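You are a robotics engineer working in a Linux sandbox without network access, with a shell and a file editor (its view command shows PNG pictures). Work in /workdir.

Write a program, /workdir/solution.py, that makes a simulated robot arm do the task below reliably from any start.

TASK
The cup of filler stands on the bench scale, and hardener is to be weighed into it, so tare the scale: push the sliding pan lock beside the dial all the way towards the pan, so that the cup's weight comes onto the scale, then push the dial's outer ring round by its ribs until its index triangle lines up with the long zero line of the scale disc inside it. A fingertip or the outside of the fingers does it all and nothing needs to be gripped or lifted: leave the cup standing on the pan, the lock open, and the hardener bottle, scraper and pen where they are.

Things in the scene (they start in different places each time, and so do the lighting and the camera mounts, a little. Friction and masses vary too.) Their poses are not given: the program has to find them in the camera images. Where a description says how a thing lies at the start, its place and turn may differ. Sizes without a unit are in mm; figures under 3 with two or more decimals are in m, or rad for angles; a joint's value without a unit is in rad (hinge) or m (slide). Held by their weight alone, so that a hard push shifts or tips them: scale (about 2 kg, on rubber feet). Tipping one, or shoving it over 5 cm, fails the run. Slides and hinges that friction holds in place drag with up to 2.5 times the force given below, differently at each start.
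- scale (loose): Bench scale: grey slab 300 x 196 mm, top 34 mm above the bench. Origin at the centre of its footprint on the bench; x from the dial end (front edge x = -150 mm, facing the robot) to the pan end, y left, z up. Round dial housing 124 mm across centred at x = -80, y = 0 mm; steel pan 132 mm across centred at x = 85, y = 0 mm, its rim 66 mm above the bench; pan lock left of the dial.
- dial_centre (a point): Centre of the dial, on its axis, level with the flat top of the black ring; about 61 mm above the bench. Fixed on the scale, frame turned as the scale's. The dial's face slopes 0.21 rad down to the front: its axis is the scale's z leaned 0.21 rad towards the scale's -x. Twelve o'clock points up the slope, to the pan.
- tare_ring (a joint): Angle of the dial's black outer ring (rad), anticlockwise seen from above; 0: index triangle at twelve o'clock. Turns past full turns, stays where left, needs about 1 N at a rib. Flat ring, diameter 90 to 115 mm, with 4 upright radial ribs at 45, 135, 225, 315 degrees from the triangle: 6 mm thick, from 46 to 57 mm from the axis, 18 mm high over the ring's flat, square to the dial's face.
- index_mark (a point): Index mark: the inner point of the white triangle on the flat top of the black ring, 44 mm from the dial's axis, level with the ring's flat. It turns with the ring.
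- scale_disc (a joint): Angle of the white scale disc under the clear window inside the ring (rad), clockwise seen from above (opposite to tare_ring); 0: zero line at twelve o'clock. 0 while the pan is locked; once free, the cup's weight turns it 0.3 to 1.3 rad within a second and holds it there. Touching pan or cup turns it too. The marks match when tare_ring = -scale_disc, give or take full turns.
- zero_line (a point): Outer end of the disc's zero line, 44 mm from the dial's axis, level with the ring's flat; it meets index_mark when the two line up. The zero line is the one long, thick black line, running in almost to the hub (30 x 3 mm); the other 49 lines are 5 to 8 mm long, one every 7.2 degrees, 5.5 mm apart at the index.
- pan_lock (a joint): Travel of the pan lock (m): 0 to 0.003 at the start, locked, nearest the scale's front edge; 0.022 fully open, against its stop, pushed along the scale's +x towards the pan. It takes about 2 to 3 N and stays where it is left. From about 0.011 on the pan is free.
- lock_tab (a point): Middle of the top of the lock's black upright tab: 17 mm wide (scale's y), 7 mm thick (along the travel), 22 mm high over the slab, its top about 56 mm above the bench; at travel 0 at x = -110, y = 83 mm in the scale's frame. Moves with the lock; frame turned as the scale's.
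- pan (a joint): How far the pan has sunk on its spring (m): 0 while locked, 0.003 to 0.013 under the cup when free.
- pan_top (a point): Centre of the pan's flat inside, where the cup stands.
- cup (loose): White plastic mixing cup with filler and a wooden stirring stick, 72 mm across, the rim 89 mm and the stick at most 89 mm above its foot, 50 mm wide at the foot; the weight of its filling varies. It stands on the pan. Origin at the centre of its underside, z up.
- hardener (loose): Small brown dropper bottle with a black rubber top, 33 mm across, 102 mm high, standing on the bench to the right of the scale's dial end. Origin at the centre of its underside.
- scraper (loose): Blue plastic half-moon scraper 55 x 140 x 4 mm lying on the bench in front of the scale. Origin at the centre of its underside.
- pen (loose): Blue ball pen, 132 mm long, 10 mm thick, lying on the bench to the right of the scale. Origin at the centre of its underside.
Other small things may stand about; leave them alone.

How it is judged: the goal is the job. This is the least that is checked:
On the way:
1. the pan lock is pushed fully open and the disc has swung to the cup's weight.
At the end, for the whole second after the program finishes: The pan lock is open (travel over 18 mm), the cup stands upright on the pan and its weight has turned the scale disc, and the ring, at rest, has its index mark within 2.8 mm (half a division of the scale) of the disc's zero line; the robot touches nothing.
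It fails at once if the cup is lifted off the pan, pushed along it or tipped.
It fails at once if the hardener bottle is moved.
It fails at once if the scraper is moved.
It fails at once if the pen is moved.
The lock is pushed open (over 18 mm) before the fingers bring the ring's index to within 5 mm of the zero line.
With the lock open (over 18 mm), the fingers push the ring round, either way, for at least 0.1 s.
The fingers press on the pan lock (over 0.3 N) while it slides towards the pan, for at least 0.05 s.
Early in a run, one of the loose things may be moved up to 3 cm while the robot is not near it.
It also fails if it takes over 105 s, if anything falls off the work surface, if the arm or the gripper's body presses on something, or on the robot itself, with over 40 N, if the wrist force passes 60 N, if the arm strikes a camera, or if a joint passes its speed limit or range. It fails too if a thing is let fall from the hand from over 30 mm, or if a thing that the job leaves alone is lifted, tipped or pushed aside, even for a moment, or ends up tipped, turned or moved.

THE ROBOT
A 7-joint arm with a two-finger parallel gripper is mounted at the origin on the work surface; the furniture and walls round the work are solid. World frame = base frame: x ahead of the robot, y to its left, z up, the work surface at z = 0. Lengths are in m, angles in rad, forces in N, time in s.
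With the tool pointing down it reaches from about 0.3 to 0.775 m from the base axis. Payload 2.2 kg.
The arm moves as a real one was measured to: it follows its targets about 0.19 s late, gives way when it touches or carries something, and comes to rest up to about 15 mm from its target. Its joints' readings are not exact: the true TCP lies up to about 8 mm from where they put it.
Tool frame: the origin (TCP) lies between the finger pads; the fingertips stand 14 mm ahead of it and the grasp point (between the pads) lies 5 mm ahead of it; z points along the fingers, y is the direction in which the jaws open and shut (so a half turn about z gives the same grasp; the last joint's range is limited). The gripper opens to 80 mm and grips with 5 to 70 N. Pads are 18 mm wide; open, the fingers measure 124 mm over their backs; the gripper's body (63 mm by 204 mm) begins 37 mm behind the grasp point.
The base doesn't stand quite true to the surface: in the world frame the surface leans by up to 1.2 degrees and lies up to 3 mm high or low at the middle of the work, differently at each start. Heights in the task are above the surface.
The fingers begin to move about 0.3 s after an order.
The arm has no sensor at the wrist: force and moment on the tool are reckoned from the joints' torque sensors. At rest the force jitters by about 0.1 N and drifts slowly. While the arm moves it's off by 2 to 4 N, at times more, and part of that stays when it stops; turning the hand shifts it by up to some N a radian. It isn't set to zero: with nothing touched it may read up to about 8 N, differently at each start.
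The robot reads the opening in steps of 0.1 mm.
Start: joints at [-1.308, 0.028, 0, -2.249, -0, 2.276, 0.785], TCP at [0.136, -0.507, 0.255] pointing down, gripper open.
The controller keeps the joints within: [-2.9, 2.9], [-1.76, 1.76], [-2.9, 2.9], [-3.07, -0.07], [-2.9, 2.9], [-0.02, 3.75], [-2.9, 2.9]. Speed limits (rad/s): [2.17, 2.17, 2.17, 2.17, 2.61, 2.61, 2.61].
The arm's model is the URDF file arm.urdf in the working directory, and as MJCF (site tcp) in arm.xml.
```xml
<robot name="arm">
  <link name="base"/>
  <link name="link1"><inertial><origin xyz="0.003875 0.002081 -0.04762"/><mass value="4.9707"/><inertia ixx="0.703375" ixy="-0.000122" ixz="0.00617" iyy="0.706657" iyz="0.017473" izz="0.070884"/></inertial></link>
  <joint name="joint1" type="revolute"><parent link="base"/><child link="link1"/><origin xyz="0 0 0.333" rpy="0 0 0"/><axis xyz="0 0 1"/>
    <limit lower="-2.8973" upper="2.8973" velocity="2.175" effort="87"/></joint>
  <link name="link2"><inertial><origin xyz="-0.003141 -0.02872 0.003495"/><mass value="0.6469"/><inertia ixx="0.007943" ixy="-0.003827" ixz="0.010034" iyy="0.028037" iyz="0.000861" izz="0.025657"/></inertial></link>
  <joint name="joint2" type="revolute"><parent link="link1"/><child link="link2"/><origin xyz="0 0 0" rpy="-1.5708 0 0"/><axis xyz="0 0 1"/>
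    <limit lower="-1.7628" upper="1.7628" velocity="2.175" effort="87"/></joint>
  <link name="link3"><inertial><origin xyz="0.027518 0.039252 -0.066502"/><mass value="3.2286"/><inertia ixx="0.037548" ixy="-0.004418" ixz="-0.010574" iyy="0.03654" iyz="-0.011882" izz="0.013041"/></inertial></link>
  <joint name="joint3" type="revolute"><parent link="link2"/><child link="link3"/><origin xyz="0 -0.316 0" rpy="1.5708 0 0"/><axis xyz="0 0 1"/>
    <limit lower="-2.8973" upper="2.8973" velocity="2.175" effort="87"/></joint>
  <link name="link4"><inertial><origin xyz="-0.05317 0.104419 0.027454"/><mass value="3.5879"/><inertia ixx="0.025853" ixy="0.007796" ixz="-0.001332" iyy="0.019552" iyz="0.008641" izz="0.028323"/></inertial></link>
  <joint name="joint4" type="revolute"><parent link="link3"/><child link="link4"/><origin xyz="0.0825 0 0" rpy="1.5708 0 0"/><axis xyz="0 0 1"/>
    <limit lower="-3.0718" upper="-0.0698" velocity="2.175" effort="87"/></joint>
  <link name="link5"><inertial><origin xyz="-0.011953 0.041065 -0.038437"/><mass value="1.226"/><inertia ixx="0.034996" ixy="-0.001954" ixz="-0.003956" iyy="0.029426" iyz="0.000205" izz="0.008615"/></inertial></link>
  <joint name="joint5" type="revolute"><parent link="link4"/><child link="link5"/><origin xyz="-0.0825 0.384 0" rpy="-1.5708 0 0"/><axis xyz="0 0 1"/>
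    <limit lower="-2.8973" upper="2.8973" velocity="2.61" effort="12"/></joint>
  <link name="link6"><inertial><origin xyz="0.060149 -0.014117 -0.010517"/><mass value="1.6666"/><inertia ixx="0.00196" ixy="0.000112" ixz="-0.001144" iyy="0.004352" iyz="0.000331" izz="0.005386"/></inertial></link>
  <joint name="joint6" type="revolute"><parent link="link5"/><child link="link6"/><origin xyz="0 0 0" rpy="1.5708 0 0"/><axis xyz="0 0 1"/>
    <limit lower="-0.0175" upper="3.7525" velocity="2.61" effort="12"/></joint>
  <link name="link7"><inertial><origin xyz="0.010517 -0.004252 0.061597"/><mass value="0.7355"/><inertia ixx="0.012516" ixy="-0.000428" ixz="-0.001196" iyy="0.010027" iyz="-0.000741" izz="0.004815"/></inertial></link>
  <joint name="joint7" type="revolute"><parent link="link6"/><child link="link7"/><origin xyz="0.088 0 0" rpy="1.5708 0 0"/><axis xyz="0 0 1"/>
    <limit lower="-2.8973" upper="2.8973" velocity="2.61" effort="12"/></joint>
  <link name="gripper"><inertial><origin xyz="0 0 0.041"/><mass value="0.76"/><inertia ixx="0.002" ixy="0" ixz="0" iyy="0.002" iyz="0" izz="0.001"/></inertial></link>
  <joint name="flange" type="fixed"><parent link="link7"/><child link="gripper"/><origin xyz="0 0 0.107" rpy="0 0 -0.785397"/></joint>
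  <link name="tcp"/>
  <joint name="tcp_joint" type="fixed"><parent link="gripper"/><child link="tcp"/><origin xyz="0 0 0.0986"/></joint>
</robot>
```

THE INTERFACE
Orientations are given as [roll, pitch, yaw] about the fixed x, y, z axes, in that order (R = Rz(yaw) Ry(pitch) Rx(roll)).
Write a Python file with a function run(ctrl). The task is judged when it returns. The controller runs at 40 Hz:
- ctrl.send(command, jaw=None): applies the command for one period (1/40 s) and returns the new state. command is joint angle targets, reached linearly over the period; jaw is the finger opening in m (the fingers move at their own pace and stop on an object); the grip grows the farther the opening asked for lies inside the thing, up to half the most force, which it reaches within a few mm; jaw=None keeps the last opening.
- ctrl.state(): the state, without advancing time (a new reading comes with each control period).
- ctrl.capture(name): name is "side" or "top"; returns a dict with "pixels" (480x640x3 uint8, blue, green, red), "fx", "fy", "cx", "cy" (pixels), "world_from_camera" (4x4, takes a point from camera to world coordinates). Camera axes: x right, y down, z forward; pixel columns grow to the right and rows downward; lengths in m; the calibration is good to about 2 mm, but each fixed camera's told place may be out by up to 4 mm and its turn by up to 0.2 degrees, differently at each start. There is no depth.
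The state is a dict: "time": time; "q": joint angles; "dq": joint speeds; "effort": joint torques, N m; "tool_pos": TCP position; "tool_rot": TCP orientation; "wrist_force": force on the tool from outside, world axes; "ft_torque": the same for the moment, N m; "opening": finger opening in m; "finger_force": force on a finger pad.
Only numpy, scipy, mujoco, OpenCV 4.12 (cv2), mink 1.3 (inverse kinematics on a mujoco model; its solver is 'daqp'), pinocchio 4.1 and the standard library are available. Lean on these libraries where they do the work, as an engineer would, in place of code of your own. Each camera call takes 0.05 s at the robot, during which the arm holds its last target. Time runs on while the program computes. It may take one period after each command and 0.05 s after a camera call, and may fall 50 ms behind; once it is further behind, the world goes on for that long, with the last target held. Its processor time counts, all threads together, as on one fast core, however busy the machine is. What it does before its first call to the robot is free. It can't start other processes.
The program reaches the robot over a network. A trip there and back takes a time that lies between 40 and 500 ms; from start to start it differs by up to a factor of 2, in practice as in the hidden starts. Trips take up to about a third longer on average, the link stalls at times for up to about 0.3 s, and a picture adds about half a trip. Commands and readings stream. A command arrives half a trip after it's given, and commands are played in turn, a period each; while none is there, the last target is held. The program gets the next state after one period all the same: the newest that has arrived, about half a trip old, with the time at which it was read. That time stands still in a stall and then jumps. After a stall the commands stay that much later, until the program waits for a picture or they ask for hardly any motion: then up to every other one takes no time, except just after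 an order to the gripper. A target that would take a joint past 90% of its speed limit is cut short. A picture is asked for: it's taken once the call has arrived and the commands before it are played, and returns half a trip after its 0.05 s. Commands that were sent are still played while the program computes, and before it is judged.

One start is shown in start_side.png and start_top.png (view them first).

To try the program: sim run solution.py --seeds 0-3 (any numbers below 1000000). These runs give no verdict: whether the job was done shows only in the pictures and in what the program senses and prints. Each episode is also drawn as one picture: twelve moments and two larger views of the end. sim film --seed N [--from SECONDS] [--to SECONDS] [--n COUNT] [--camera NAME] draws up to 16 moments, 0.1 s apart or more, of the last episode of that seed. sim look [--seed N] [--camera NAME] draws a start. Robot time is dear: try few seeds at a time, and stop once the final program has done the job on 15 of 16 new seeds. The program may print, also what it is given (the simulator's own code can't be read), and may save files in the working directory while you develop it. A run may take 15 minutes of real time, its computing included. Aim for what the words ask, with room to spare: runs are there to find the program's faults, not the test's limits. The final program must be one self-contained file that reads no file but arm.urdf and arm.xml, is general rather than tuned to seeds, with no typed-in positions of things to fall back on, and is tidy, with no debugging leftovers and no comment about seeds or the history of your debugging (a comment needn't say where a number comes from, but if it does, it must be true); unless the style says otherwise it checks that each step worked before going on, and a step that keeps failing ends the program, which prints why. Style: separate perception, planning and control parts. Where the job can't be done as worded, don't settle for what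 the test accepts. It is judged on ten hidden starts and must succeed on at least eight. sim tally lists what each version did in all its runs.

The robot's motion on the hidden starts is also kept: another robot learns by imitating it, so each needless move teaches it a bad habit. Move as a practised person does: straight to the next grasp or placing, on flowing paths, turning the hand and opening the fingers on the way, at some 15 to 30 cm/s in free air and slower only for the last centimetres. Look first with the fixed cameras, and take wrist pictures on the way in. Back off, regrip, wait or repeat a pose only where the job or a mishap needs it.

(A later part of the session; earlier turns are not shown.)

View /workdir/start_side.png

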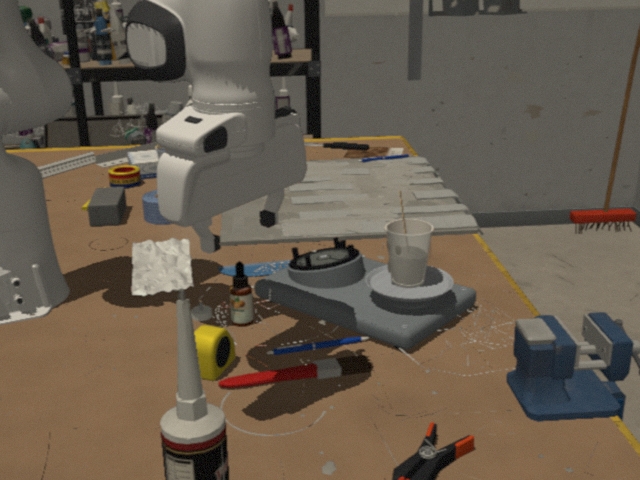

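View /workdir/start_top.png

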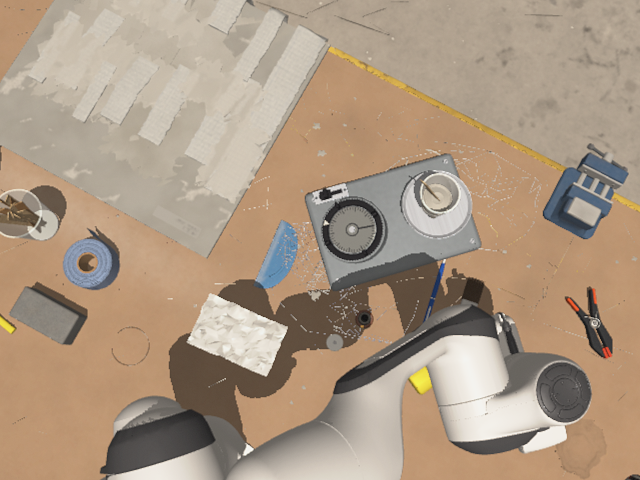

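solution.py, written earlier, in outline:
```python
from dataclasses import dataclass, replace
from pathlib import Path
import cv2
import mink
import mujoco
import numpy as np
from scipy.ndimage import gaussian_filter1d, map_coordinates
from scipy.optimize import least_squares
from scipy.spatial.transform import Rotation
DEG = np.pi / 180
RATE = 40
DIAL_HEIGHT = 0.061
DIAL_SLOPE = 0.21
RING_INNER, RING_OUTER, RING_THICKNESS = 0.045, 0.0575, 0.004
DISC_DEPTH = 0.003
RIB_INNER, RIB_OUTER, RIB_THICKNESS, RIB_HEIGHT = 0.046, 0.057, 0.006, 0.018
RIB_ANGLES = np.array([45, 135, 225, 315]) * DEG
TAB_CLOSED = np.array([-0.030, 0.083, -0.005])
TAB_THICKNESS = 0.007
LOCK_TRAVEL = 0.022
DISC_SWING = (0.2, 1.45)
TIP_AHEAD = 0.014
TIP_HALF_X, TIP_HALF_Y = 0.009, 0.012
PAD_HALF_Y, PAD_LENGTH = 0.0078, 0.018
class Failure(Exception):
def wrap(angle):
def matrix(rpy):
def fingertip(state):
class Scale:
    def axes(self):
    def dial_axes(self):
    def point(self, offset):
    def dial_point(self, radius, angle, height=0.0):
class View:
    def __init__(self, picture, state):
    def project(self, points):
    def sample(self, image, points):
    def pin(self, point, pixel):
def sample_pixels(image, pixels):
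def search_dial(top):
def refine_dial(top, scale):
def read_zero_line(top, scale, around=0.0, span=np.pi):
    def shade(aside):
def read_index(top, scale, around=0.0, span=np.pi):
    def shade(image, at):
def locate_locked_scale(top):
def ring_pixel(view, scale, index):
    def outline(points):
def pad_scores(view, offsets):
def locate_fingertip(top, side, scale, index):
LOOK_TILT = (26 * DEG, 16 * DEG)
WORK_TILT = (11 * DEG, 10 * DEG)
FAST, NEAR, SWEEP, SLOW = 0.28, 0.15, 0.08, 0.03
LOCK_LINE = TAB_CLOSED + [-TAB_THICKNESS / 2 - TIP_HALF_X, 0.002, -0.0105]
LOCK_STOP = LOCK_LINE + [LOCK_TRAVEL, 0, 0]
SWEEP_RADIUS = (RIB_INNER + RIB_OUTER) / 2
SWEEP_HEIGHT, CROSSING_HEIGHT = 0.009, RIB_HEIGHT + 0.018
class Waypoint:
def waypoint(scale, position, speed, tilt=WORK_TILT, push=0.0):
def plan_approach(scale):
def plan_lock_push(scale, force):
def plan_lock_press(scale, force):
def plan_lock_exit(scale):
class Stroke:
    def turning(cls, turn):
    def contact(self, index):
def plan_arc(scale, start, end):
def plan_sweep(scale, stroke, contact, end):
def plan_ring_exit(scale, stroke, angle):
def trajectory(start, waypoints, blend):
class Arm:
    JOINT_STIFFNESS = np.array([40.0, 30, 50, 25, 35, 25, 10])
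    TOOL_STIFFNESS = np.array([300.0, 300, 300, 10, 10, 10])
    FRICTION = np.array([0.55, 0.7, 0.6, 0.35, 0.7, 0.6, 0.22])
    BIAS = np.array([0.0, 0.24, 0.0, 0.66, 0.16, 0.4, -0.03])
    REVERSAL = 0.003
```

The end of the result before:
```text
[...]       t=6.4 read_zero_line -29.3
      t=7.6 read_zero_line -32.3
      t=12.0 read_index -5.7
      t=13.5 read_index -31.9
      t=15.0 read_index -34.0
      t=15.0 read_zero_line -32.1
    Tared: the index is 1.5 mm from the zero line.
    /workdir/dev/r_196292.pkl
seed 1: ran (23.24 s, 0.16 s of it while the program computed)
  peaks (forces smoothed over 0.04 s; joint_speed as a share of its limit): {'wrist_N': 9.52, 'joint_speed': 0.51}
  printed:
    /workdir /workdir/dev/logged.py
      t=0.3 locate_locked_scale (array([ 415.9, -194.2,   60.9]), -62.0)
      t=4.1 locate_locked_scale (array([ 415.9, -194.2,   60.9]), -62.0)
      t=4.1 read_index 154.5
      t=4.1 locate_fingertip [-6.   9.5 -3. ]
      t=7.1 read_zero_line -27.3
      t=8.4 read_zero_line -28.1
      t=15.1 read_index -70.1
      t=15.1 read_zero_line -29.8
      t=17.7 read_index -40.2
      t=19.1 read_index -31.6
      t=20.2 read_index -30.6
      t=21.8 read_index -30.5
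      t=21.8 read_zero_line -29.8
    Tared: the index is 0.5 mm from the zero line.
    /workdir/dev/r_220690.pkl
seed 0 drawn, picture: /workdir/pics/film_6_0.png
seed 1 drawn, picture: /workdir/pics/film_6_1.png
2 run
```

```bash
cd /workdir; cat > dev/an3.py <<'E'
import sys,pickle; sys.path.insert(0,'.')
from solution import *
np.set_printoptions(precision=1,suppress=True,linewidth=220)
d=pickle.load(open(sys.argv[1],'rb')); L=d['log']; ev=d['ev']; step=int(sys.argv[2]) if len(sys.argv)>2 else 8
sc=Scale(*[e[2] for e in ev if e[0]=='locate_locked_scale'][-1]); off=[e[2] for e in ev if e[0]=='locate_fingertip'][-1]
f0=L[0][3]['wrist_force']
def pol(p):
    l=(p-sc.centre)@sc.dial_axes; return np.array([np.hypot(*l[:2])*1e3,np.arctan2(l[1],l[0])/DEG%360,l[2]*1e3])
ci={c[1]:c for c in d['caps']}
for i,(row,(o,qi),q,s) in enumerate(L):
    if i>=d['caps'][1][1]-10 and step and (i%step==0 or i+1 in ci):
        if i+1 in ci: s=ci[i+1][3]
        t=fingertip(s)+o
        print('CAP' if i+1 in ci else '   ',i,'%.2f'%s['time'],'cmd',(row[:3]-sc.centre)@sc.axes*1e3,'tip',(t-sc.centre)@sc.axes*1e3,'pol',pol(row[:3]),pol(t),'F',(s['wrist_force']-f0)@sc.axes,row[6:]@sc.axes[:,0]//.1/10)
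ims=[]
for n,i,c,s in d['caps'][1:]:
    v=View(c,s); Rm=matrix(s['tool_rot']); tip=fingertip(s)+off
    if n=='side':
        v.pin(sc.centre,[e[2] for e in ev if e[0]=='ring_pixel'][-1])
    x,y=v.project(sc.point([-.025,.025,.01])).astype(int); Z=5
    im=cv2.resize(c['pixels'][y-64:y+60,x-64:x+60],None,fx=Z,fy=Z,interpolation=cv2.INTER_CUBIC)
    P=lambda p:np.round((v.project(p)-[x-64,y-64]+.5)*Z-.5).astype(int)
    cv2.polylines(im,[np.array([P(tip+Rm@[0.009,a,b]) for a,b in((-.0078,0),(.0078,0),(.0078,-.018),(-.0078,-.018))])],True,(0,255,0))
    for r in (RING_INNER,RING_OUTER):
        for p in P(sc.dial_point(r,np.arange(0,6.28,.2))): cv2.circle(im,tuple(p.tolist()),1,(0,0,255),-1)
    cv2.polylines(im,[P(sc.point(TAB_CLOSED+np.array([[-.0035,-.0085,0],[.0035,-.0085,0],[.0035,.0085,0],[-.0035,.0085,0]])))],True,(0,255,255))
    ims.append(im)
while len(ims)%3: ims.append(ims[0]*0)
cv2.imwrite('/tmp/a.png',np.vstack([np.hstack(ims[i:i+3]) for i in range(0,len(ims),3)]))
E
python3 dev/an3.py dev/r_220690.pkl 10; cp /tmp/a.png /tmp/b.png; python3 dev/an3.py dev/r_196292.pkl
```

View /tmp/a.png

View /tmp/b.png

```text
    110 3.12 cmd [-87.5  85.   39.5] tip [-89.6  76.7  38.8] pol [114.9 132.3  56.9] [110.5 136.   56.7] F [-2.7  3.2  0.5] 0.0
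CAP 117 4.09 cmd [-87.5  85.   39.5] tip [-91.3  88.3  32.6] pol [114.9 132.3  56.9] [120.9 133.   51. ] F [-2.7  2.3  0.6] 0.0
    120 4.27 cmd [-98.5  84.2  36.3] tip [-102.5   87.5   29.6] pol [122.4 136.5  56. ] [128.5 137.1  50.4] F [-2.6  2.2  0.7] 0.0
    130 4.52 cmd [-88.8  84.4  23.6] tip [-102.5   87.5   29.6] pol [117.6 134.2  41.6] [128.5 137.1  50.4] F [-2.6  2.2  0.6] 0.0
    140 4.77 cmd [-73.7  84.7   3.7] tip [-99.5  87.3  28.8] pol [110.7 130.1  19. ] [126.4 136.3  48.9] F [-3.7  2.6  1.3] 0.0
    150 5.01 cmd [-59.   85.  -12.7] tip [-87.1  85.1  15.8] pol [104.2 125.4  -0.1] [118.1 133.9  33.6] F [-1.1  1.7  1.2] 0.0
    160 5.25 cmd [-46.7  85.  -15.3] tip [-71.5  83.4  -3.4] pol [ 98.1 119.9  -5.2] [109.3 130.3  11.6] F [-2.8  2.8  1.4] 0.4
    170 5.51 cmd [-37.1  85.  -15.5] tip [-55.6  82.9 -18.1] pol [ 93.7 114.9  -7.4] [101.3 125.1  -6.1] F [-1.1  1.3  1.1] 3.4
    180 5.77 cmd [-29.5  85.  -15.5] tip [-43.   84.4 -20.1] pol [ 90.8 110.7  -9. ] [ 96.2 118.7 -10.7] F [-4.6  0.4  2.5] 5.7
    190 6.01 cmd [-22.3  85.  -15.5] tip [-34.   84.8 -19.9] pol [ 88.6 106.4 -10.5] [ 92.7 113.8 -12.4] F [-5.1 -0.1 -0.1] 7.9
    200 6.25 cmd [-20.5  85.  -15.5] tip [-23.9  85.5 -20. ] pol [ 88.1 105.3 -10.9] [ 89.8 107.9 -14.6] F [-9.9  0.3  1.4] 8.4
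    210 6.51 cmd [-20.5  85.  -15.5] tip [-19.3  86.4 -20. ] pol [ 88.1 105.3 -10.9] [ 89.4 105.  -15.5] F [-9.1  1.5 -0.3] 8.4
CAP 215 7.06 cmd [-20.5  85.  -15.5] tip [-16.8  86.8 -20. ] pol [ 88.1 105.3 -10.9] [ 89.2 103.3 -16.1] F [-9.6  2.1  0.2] 8.4
    220 7.18 cmd [-20.1  85.1 -15.4] tip [-16.8  86.8 -20. ] pol [ 88.1 105.1 -10.9] [ 89.2 103.3 -16.1] F [-9.5  2.   0.1] 8.6
    230 7.43 cmd [-15.   86.  -14.3] tip [-16.8  86.8 -20. ] pol [ 87.8 101.6 -10.9] [ 89.2 103.3 -16.1] F [-9.5  2.1  0.3] 10.1
    240 7.68 cmd [-14.   86.2 -14.1] tip [-15.2  87.  -19.9] pol [ 87.7 101.  -10.9] [ 89.1 102.3 -16.3] F [-9.   2.6 -1.4] 10.5
    250 7.92 cmd [-14.   86.2 -14.1] tip [ -7.1  87.6 -19.9] pol [ 87.7 101.  -10.9] [ 88.3  97.2 -18. ] F [-7.3  2.9 -1.3] 10.5
CAP 253 8.41 cmd [-14.   86.2 -14.1] tip [ -5.2  87.7 -19.9] pol [ 87.7 101.  -10.9] [ 88.2  96.  -18.4] F [-7.3  3.4 -0.4] 10.5
    260 8.59 cmd [-13.6  86.3 -13.7] tip [ -5.2  87.7 -19.9] pol [ 87.8 100.6 -10.5] [ 88.2  96.  -18.4] F [-7.2  3.4 -0.4] 9.1
    270 8.82 cmd [-11.8  87.1  -6.8] tip [ -5.2  87.7 -19.9] pol [88.1 98.5 -4.2] [ 88.2  96.  -18.4] F [-7.3  3.4 -0.4] 1.1
    280 9.09 cmd [-15.1  86.3  25.6] tip [ -5.6  87.7 -20. ] pol [86.8 96.2 28.2] [ 88.3  96.3 -18.4] F [-2.2  2.7  0.4] 0.0
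    290 9.34 cmd [-1.9 63.1 38.1] tip [-7.9 90.7 -7.8] pol [63.3 84.5 37.7] [91.2 95.9 -6. ] F [-1.6  2.   0.3] 0.0
    300 9.59 cmd [17.9 31.4 41.7] tip [-7.9 89.6 24.9] pol [40.8 50.2 37. ] [89.6 91.6 26. ] F [-2.3  4.1  1.9] 0.0
    310 9.84 cmd [37.6 -0.3 45.2] tip [ 6.4 58.  35. ] pol [ 46.2 359.6  36.4] [59.6 76.8 32.9] F [-1.7  1.1  0.8] 0.0
    320 10.09 cmd [ 52.7 -19.1  41.3] tip [27.7 23.  36. ] pol [ 63.1 342.4  29.5] [41.5 33.7 29.4] F [-0.5  2.2 -0. ] 0.0
    330 10.34 cmd [ 59.1 -12.8  25. ] tip [46.7 -7.5 38.9] pol [ 64.2 348.5  12.1] [ 54.3 352.1  28.3] F [-0.4  1.8  0.9] 0.0
    340 10.59 cmd [61.7  4.7 22.4] tip [ 55.4 -19.   32.7] pol [65.2  4.2  9. ] [ 63.9 342.7  20.5] F [-1.   2.6  1. ] 0.0
    350 10.84 cmd [57.1 23.9 21.4] tip [ 58.  -10.7  19.6] pol [64.8 21.6  9. ] [ 61.8 350.    7. ] F [-0.6  2.8  0.3] 0.0
    360 11.09 cmd [45.7 39.9 18.9] tip [57.3  6.4 17. ] pol [62.9 39.4  9. ] [59.9  6.2  4.7] F [-2.9 -0.7 -0.2] 0.0
    370 11.33 cmd [29.2 50.2 15.4] tip [49.  19.8 15. ] pol [59.4 57.7  9. ] [54.8 21.2  4.5] F [-3.  -4.1  1.6] 0.0
    380 11.59 cmd [10.1 53.4 11.4] tip [37.1 30.2 12.4] pol [54.8 77.1  9. ] [49.3 37.8  4.4] F [-1.3 -5.5  1.5] 0.0
    390 11.83 cmd [-8.7 49.   7.3] tip [24.9 37.8  9.3] pol [49.5 98.1  9. ] [46.1 55.2  4. ] F [ 0.9 -7.8  3.4] 0.0
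    400 12.09 cmd [-24.5  37.6   4. ] tip [11.3 39.5  6.4] pol [ 44.2 121.6   9. ] [41.4 72.6  3.9] F [ 4.3 -6.7  3.9] 0.0
    410 12.34 cmd [-34.8  21.4   1.8] tip [-1.6 35.5  3.7] pol [ 39.9 147.6   9. ] [35.5 91.2  4. ] F [ 6.  -4.6  3.8] 0.0
    420 12.58 cmd [-37.8  11.4   1.1] tip [-12.4  27.8   1.6] pol [ 38.5 162.7   9. ] [ 30.2 113.    4.1] F [ 5.5 -1.8  4.1] 0.0
    430 12.83 cmd [-38.2   9.2   1.1] tip [-20.3  17.5   0.1] pol [ 38.3 166.1   9. ] [ 26.5 138.6   4.3] F [5.5 0.4 2.3] 0.0
CAP 440 13.50 cmd [-38.2   9.2   1.1] tip [-23.5  11.1  -0.5] pol [ 38.3 166.1   9. ] [ 25.6 154.3   4.4] F [6.2 1.3 1.3] 0.0
    450 13.74 cmd [-37.9  13.1   3.5] tip [-23.5  11.1  -0.5] pol [ 38.6 160.2  11.3] [ 25.6 154.3   4.4] F [6.3 1.4 1.3] 0.0
    460 14.00 cmd [-43.3  18.1  27.9] tip [-23.5  11.1  -0.4] pol [ 40.8 153.7  36.3] [ 25.6 154.2   4.5] F [6.  1.3 0.8] 0.0
    470 14.24 cmd [-58.2  25.1  59.9] tip [-25.   12.1   1. ] pol [ 51.  150.5  70.7] [ 27.1 153.5   6.2] F [ 5.  -0.4 -3.2] 0.0
    480 14.49 cmd [-62.2  27.1  67.8] tip [-37.4  22.2  24. ] pol [ 54.  149.8  79.3] [ 38.6 144.9  31.2] F [-1.5  1.1 -0.7] 0.0
CAP 489 15.12 cmd [-62.2  27.1  67.8] tip [-62.1  30.8  65.1] pol [ 54.  149.8  79.3] [ 56.3 146.9  76.6] F [-1.2  1.7  0.5] 0.0
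    490 15.15 cmd [-62.1  27.1  67.8] tip [-62.2  30.7  65. ] pol [ 53.9 149.8  79.3] [ 56.4 147.   76.5] F [-0.8  1.4  0.5] 0.0
    500 15.39 cmd [-49.2  34.6  59.8] tip [-62.3  30.6  65. ] pol [ 49.7 135.8  68.7] [ 56.4 147.1  76.5] F [-1.   1.8  0.4] 0.0
    510 15.65 cmd [-20.9  51.1  42.1] tip [-62.   30.5  63.9] pol [ 52.4 102.9  45.6] [ 56.3 147.2  75.4] F [-1.5  1.2  0.1] 0.0
    520 15.89 cmd [-10.   56.6  23.2] tip [-45.7  37.3  55.3] pol [56.8 95.  24.8] [ 49.9 131.6  63.6] F [-2.5 -0.2 -0.6] 0.0
    530 16.15 cmd [-15.   52.5   6.9] tip [-18.2  52.   36. ] pol [ 54.2 104.1   9.9] [ 53.  101.2  39. ] F [0.4 0.9 0.4] 0.0
    540 16.39 cmd [-28.7  39.7   3.1] tip [-11.7  55.1  12.9] pol [ 48.2 124.6   9. ] [55.8 99.1 15.1] F [-0.4  1.2  0.3] 0.0
    550 16.64 cmd [-36.7  24.4   1.4] tip [-17.9  51.1  -0.5] pol [ 43.1 145.6   9. ] [ 54.  109.    3.3] F [-1.6  1.8  1.1] 0.0
    560 16.89 cmd [-38.4  17.6   1. ] tip [-26.5  41.5  -4.1] pol [ 41.3 154.7   9. ] [ 49.4 122.9   1.5] F [ 1.2  3.5 -0.4] 0.0
    570 17.15 cmd [-38.5  17.1   1. ] tip [-30.7  28.8  -4.3] pol [ 41.2 155.5   9. ] [ 42.2 137.1   2.2] F [0.7 3.6 0.3] 0.0
CAP 576 17.70 cmd [-38.5  17.1   1. ] tip [-33.4  23.8  -3.7] pol [ 41.2 155.5   9. ] [ 41.  144.5   3.3] F [ 0.6  4.2 -0.2] 0.0
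    580 17.80 cmd [-38.5  16.9   1. ] tip [-33.4  23.8  -3.7] pol [ 41.1 155.8   9. ] [ 41.  144.5   3.3] F [ 0.6  4.1 -0.2] 0.0
    590 18.04 cmd [-39.1  11.5   0.9] tip [-33.4  23.8  -3.7] pol [ 39.7 163.1   9. ] [ 41.  144.5   3.3] F [ 0.6  4.1 -0.2] 0.0
    600 18.31 cmd [-39.2   8.7   0.9] tip [-33.4  23.2  -3.7] pol [ 39.1 167.1   9. ] [ 40.7 145.3   3.3] F [1.2 4.3 0.2] 0.0
    610 18.55 cmd [-39.2   8.7   0.9] tip [-33.1  18.3  -3.5] pol [ 39.1 167.1   9. ] [ 37.8 151.    3.4] F [0.9 3.9 0.2] 0.0
CAP 615 19.09 cmd [-39.2   8.7   0.9] tip [-32.9  16.4  -3.4] pol [ 39.1 167.1   9. ] [ 36.7 153.5   3.5] F [ 1.7  4.3 -0.1] 0.0
    620 19.21 cmd [-39.2   8.4   0.9] tip [-32.9  16.4  -3.4] pol [ 39.1 167.5   9. ] [ 36.7 153.4   3.5] F [ 1.7  4.3 -0.2] 0.0
    630 19.47 cmd [-39.2   7.4   0.9] tip [-32.9  16.4  -3.4] pol [ 38.8 169.1   9. ] [ 36.7 153.5   3.5] F [ 1.8  4.2 -0.1] 0.0
    640 19.72 cmd [-39.2   7.4   0.9] tip [-32.9  16.2  -3.4] pol [ 38.8 169.1   9. ] [ 36.7 153.7   3.5] F [ 1.7  4.1 -0.2] 0.0
CAP 644 20.21 cmd [-39.2   7.4   0.9] tip [-32.8  15.7  -3.4] pol [ 38.8 169.1   9. ] [ 36.3 154.4   3.6] F [ 2.2  4.  -0.5] 0.0
    650 20.36 cmd [-39.2   8.3   1.3] tip [-32.8  15.7  -3.3] pol [ 39.  167.6   9.5] [ 36.3 154.4   3.6] F [ 2.1  3.9 -0.5] 0.0
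    660 20.62 cmd [-41.7  15.2  14.2] tip [-32.8  15.7  -3.3] pol [ 40.7 158.1  22.5] [ 36.3 154.4   3.6] F [ 2.2  3.9 -0.5] 0.0
    670 20.87 cmd [-54.4  20.5  47.5] tip [-33.9  16.2  -2.7] pol [ 47.9 154.7  57.8] [ 37.5 154.3   4.4] F [ 0.1  1.1 -0.8] 0.0
    680 21.11 cmd [-64.2  25.4  67.1] tip [-39.7  20.6  12.7] pol [ 55.  152.6  79. ] [ 41.6 150.3  20.7] F [ 0.6  1.  -0.8] 0.0
    690 21.37 cmd [-64.4  25.4  67.4] tip [-53.1  29.2  49.1] pol [ 55.1 152.5  79.3] [ 50.9 145.   59. ] F [-1.1  1.8  0.8] 0.0
CAP 693 21.83 cmd [-64.4  25.4  67.4] tip [-63.7  28.7  64.3] pol [ 55.1 152.5  79.3] [ 56.7 149.6  76.2] F [-1.2  2.6  1.3] 0.0
    104 2.89 cmd [-87.5  85.   39.5] tip [-92.4  84.8  35.3] pol [114.9 132.3  56.9] [118.6 134.4  53.8] F [-0.7 -1.1 -3. ] 0.0
CAP 111 3.64 cmd [-87.5  85.   39.5] tip [-91.3  88.4  32.7] pol [114.9 132.3  56.9] [120.9 133.   51. ] F [-0.1 -0.6 -3. ] 0.0
    112 3.75 cmd [-91.   88.9  33. ] tip [-94.8  92.3  26.2] pol [121.  132.7  51.2] [127.  133.4  45.4] F [-0.1 -0.6 -3.1] 0.0
    120 3.95 cmd [-87.3  88.4  27.3] tip [-94.8  92.3  26.2] pol [119.  132.   44.8] [127.  133.4  45.4] F [-0.1 -0.6 -3. ] 0.0
    128 4.15 cmd [-76.7  87.1  11.1] tip [-93.9  92.1  26.2] pol [113.4 129.8  26.8] [126.3 133.2  45.2] F [-0.9 -0.2 -2.8] 0.0
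    136 4.35 cmd [-65.7  85.7  -5.4] tip [-87.7  90.5  20.3] pol [107.8 127.4   8.4] [121.8 132.   38.1] F [-0.8 -1.3 -4.1] 0.0
    144 4.55 cmd [-55.3  85.  -14.1] tip [-76.1  86.7   5.4] pol [102.4 123.9  -2.3] [113.5 130.2  21.1] F [-0.9 -1.2 -1.6] 0.0
    152 4.75 cmd [-45.8  85.  -15.4] tip [-63.9  83.9 -10.8] pol [ 97.6 119.4  -5.5] [106.  127.6   2.7] F [-0.9 -2.  -2. ] 0.6
    160 4.95 cmd [-38.   85.  -15.5] tip [-52.4  83.2 -19.1] pol [ 94.1 115.4  -7.2] [ 99.8 123.6  -7.7] F [-1.8 -1.7 -3.1] 3.0
    168 5.15 cmd [-31.8  85.  -15.5] tip [-43.1  84.7 -19.9] pol [ 91.7 112.   -8.5] [ 96.5 118.7 -10.4] F [-3.8 -3.1 -1.6] 5.0
    176 5.35 cmd [-25.8  85.  -15.5] tip [-34.7  85.2 -19.7] pol [ 89.7 108.5  -9.8] [ 93.3 114.  -12. ] F [-3.6 -2.3 -3.2] 6.8
    184 5.55 cmd [-21.   85.  -15.5] tip [-25.5  85.8 -19.9] pol [ 88.3 105.7 -10.8] [ 90.6 108.8 -14.1] F [-8.9 -1.8  1. ] 8.3
    192 5.75 cmd [-20.5  85.  -15.5] tip [-24.3  86.1 -19.7] pol [ 88.1 105.3 -10.9] [ 90.5 107.9 -14.2] F [-8.8 -1.4 -2.5] 8.5
    200 5.95 cmd [-20.5  85.  -15.5] tip [-19.6  87.  -19.8] pol [ 88.1 105.3 -10.9] [ 90.  105.  -15.2] F [-8.2 -0.6 -2.5] 8.5
CAP 206 6.39 cmd [-20.5  85.  -15.5] tip [-18.   87.3 -19.8] pol [ 88.1 105.3 -10.9] [ 89.9 104.  -15.6] F [-9.1 -0.7 -2.4] 8.5
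    208 6.44 cmd [-20.5  85.  -15.5] tip [-18.   87.3 -19.8] pol [ 88.1 105.3 -10.9] [ 89.9 104.  -15.6] F [-9.3 -0.6 -2.4] 8.5
    216 6.64 cmd [-17.9  85.4 -14.9] tip [-18.   87.3 -19.8] pol [ 87.8 103.6 -10.9] [ 89.9 104.  -15.6] F [-9.2 -0.6 -2.4] 9.3
    224 6.84 cmd [-14.2  85.9 -14.2] tip [-17.9  87.3 -19.7] pol [ 87.6 101.1 -10.9] [ 89.9 103.9 -15.6] F [-9.8 -0.7 -3.1] 10.4
    232 7.04 cmd [-14.   86.  -14.1] tip [-13.3  87.9 -19.6] pol [ 87.6 100.9 -10.9] [ 89.5 101.  -16.4] F [-8.5 -0.5 -5.1] 10.5
    240 7.24 cmd [-14.   86.  -14.1] tip [ -7.2  88.3 -19.7] pol [ 87.6 100.9 -10.9] [ 89.   97.2 -17.8] F [-8.8  0.6 -4.4] 10.5
CAP 244 7.62 cmd [-14.   86.  -14.1] tip [ -6.4  88.4 -19.7] pol [ 87.6 100.9 -10.9] [ 89.   96.7 -17.9] F [-8.8  0.3 -4.4] 10.5
    248 7.72 cmd [-13.9  86.  -14. ] tip [ -6.4  88.4 -19.7] pol [ 87.6 100.9 -10.8] [ 89.   96.7 -17.9] F [-8.8  0.2 -4.3] 10.2
    256 7.92 cmd [-11.7  86.4 -12. ] tip [ -6.4  88.4 -19.7] pol [87.5 99.1 -9.4] [ 89.   96.7 -17.9] F [-8.8  0.3 -4.3] 5.0
    264 8.13 cmd [-11.1  86.8   1.5] tip [ -6.5  88.3 -19.7] pol [87.5 96.9  3.7] [ 89.   96.7 -18. ] F [-8.1  0.8 -4.1] 0.1
    272 8.33 cmd [-14.2  84.8  28.6] tip [ -7.   88.4 -18.9] pol [85.2 95.4 30.9] [ 89.   96.9 -17. ] F [-2.  -1.5 -3. ] 0.0
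    280 8.53 cmd [-11.4  62.3  36.2] tip [-7.5 90.9 -3.8] pol [62.4 93.3 37.8] [91.3 95.1 -2.2] F [-1.  -1.1 -2.9] 0.0
    288 8.72 cmd [-6.4 32.7 36.8] tip [-7.5 88.4 23.5] pol [32.8 87.5 37.3] [88.4 91.6 24.6] F [-1.1 -0.3 -0.8] 0.0
    296 8.93 cmd [-1.4  3.2 37.4] tip [-6.8 60.3 32. ] pol [ 7.1 26.3 36.8] [60.3 90.  32.7] F [-1.7 -1.5 -1.3] 0.0
    304 9.13 cmd [  3.6 -26.4  37.9] tip [-1.5 27.  30.5] pol [ 28.8 293.4  36.4] [27.4 79.7 30.2] F [-1.3 -2.3 -1.8] 0.0
    312 9.33 cmd [  6.7 -47.9  34.1] tip [ 3.6 -3.2 30.2] pol [ 49.8 286.   31.9] [ 10.3 341.7  28.8] F [-1.3 -0.5 -0.9] 0.0
    320 9.53 cmd [  5.3 -49.1  19.2] tip [  8.  -31.6  31.1] pol [ 50.  280.6  17.6] [ 34.7 294.3  28.8] F [-0.1 -1.  -2.1] 0.0
    328 9.73 cmd [ -2.3 -46.9   8.9] tip [  9.  -48.6  26.9] pol [ 46.9 269.5   9.2] [ 50.7 286.5  24.4] F [ 0.3 -2.8 -1.6] 0.0
    336 9.93 cmd [-16.  -39.8   5.8] tip [  5.7 -48.8  17.4] pol [ 42.4 250.1   9. ] [ 49.7 280.6  15.8] F [ 0.3 -2.7  0.2] 0.0
    344 10.13 cmd [-27.1 -28.7   3.4] tip [ -2.4 -46.4   5.2] pol [ 38.6 228.1   9. ] [ 46.4 268.4   5.6] F [-0.6 -1.  -1.1] 0.0
    352 10.33 cmd [-34.3 -14.7   1.9] tip [-14.7 -39.1   0.7] pol [ 36.2 203.9   9. ] [ 41.6 250.    3.8] F [ 1.  -3.  -0.6] 0.0
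    360 10.53 cmd [-36.9   0.9   1.3] tip [-22.6 -26.9  -0.2] pol [ 35.9 178.5   9. ] [ 34.9 230.6   4.5] F [ 4.9 -1.3 -6.4] 0.0
    368 10.73 cmd [-34.8  16.6   1.8] tip [-25.9 -13.9  -0.7] pol [ 37.6 153.7   9. ] [ 29.  208.5   4.7] F [ 4.8 -2.8 -2. ] 0.0
    376 10.93 cmd [-28.1  30.9   3.2] tip [-25.4  -0.7  -0.2] pol [ 40.9 131.    9. ] [ 24.8 181.7   5.1] F [ 5.8 -4.9 -3.2] 0.0
    384 11.13 cmd [-21.   39.6   4.7] tip [-22.3  10.7   0.8] pol [ 44.2 116.3   9. ] [ 24.1 153.7   5.4] F [ 5.3 -7.5 -2.5] 0.0
    392 11.33 cmd [-17.4  42.8   5.5] tip [-18.3  21.4   2. ] pol [ 45.6 110.4   9. ] [ 27.7 129.3   5.8] F [ 3.3 -9.5 -2.8] 0.0
    400 11.53 cmd [-17.   43.1   5.6] tip [-13.3  28.    3.1] pol [ 45.8 109.7   9. ] [ 30.6 113.8   5.8] F [ 1.8 -9.4 -1. ] 0.0
CAP 408 12.03 cmd [-17.   43.1   5.6] tip [-10.2  30.4   3.7] pol [ 45.8 109.7   9. ] [ 31.8 106.9   5.8] F [ 1.4 -9.1 -0.5] 0.0
    416 12.23 cmd [-13.7  45.2   6.3] tip [-10.2  30.4   3.7] pol [ 46.8 104.9   9. ] [ 31.8 106.9   5.8] F [ 1.4 -9.  -0.5] 0.0
    424 12.43 cmd [-1.3 51.   8.9] tip [-10.1  30.5   3.8] pol [51.  89.3  9. ] [ 31.8 106.6   5.8] F [ 1. -9. -1.] 0.0
    432 12.63 cmd [ 6.  52.8 10.5] tip [-6.  33.   4.7] pol [53.4 81.3  9. ] [33.4 98.5  5.8] F [-0.2 -8.7 -1.4] 0.0
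    440 12.83 cmd [ 8.2 53.1 10.9] tip [ 2.7 36.7  6.3] pol [54.1 79.1  9. ] [36.9 83.9  5.6] F [-1.  -8.   0.1] 0.0
    448 13.03 cmd [ 8.2 53.1 10.9] tip [ 7.3 37.8  7.2] pol [54.1 79.   9. ] [38.8 77.1  5.5] F [-1.1 -8.8  0.9] 0.0
CAP 456 13.53 cmd [ 8.2 53.1 10.9] tip [ 8.  38.   7.3] pol [54.1 79.   9. ] [39.1 76.1  5.5] F [-1.3 -8.8  1.1] 0.0
    464 13.72 cmd [ 5.8 52.7 11.6] tip [ 8.  38.   7.3] pol [53.3 81.3 10.1] [39.1 76.1  5.5] F [-1.4 -9.   1.1] 0.0
    472 13.93 cmd [-2.2 51.8 22.6] tip [ 8.  38.   7.3] pol [51.9 87.1 22.5] [39.1 76.1  5.5] F [-1.4 -8.8  1.2] 0.0
    480 14.12 cmd [-12.1  55.1  49.3] tip [ 7.6 38.   7.7] pol [55.1 91.6 50.7] [39.1 76.6  5.9] F [ 1.9 -7.7 -3. ] 0.0
    488 14.32 cmd [-23.3  60.7  71.9] tip [ 3.6 41.3 14.8] pol [61.2 97.4 75.2] [41.8 80.9 13.7] F [ 1.9 -7.4 -6.2] 0.0
    496 14.52 cmd [-25.2  61.7  75.7] tip [-6.3 58.1 41.7] pol [62.3 98.2 79.3] [58.1 87.5 42.1] F [-0.6 -1.3 -1.3] 0.0
    504 14.72 cmd [-25.2  61.7  75.7] tip [-19.7  68.7  69.5] pol [62.3 98.2 79.3] [68.9 94.  72.1] F [-1.8 -1.2 -2. ] 0.0
CAP 505 15.04 cmd [-25.2  61.7  75.7] tip [-24.9  65.7  73.1] pol [62.3 98.2 79.3] [66.3 97.9 76.6] F [-0.9 -1.4 -2.6] 0.0
```

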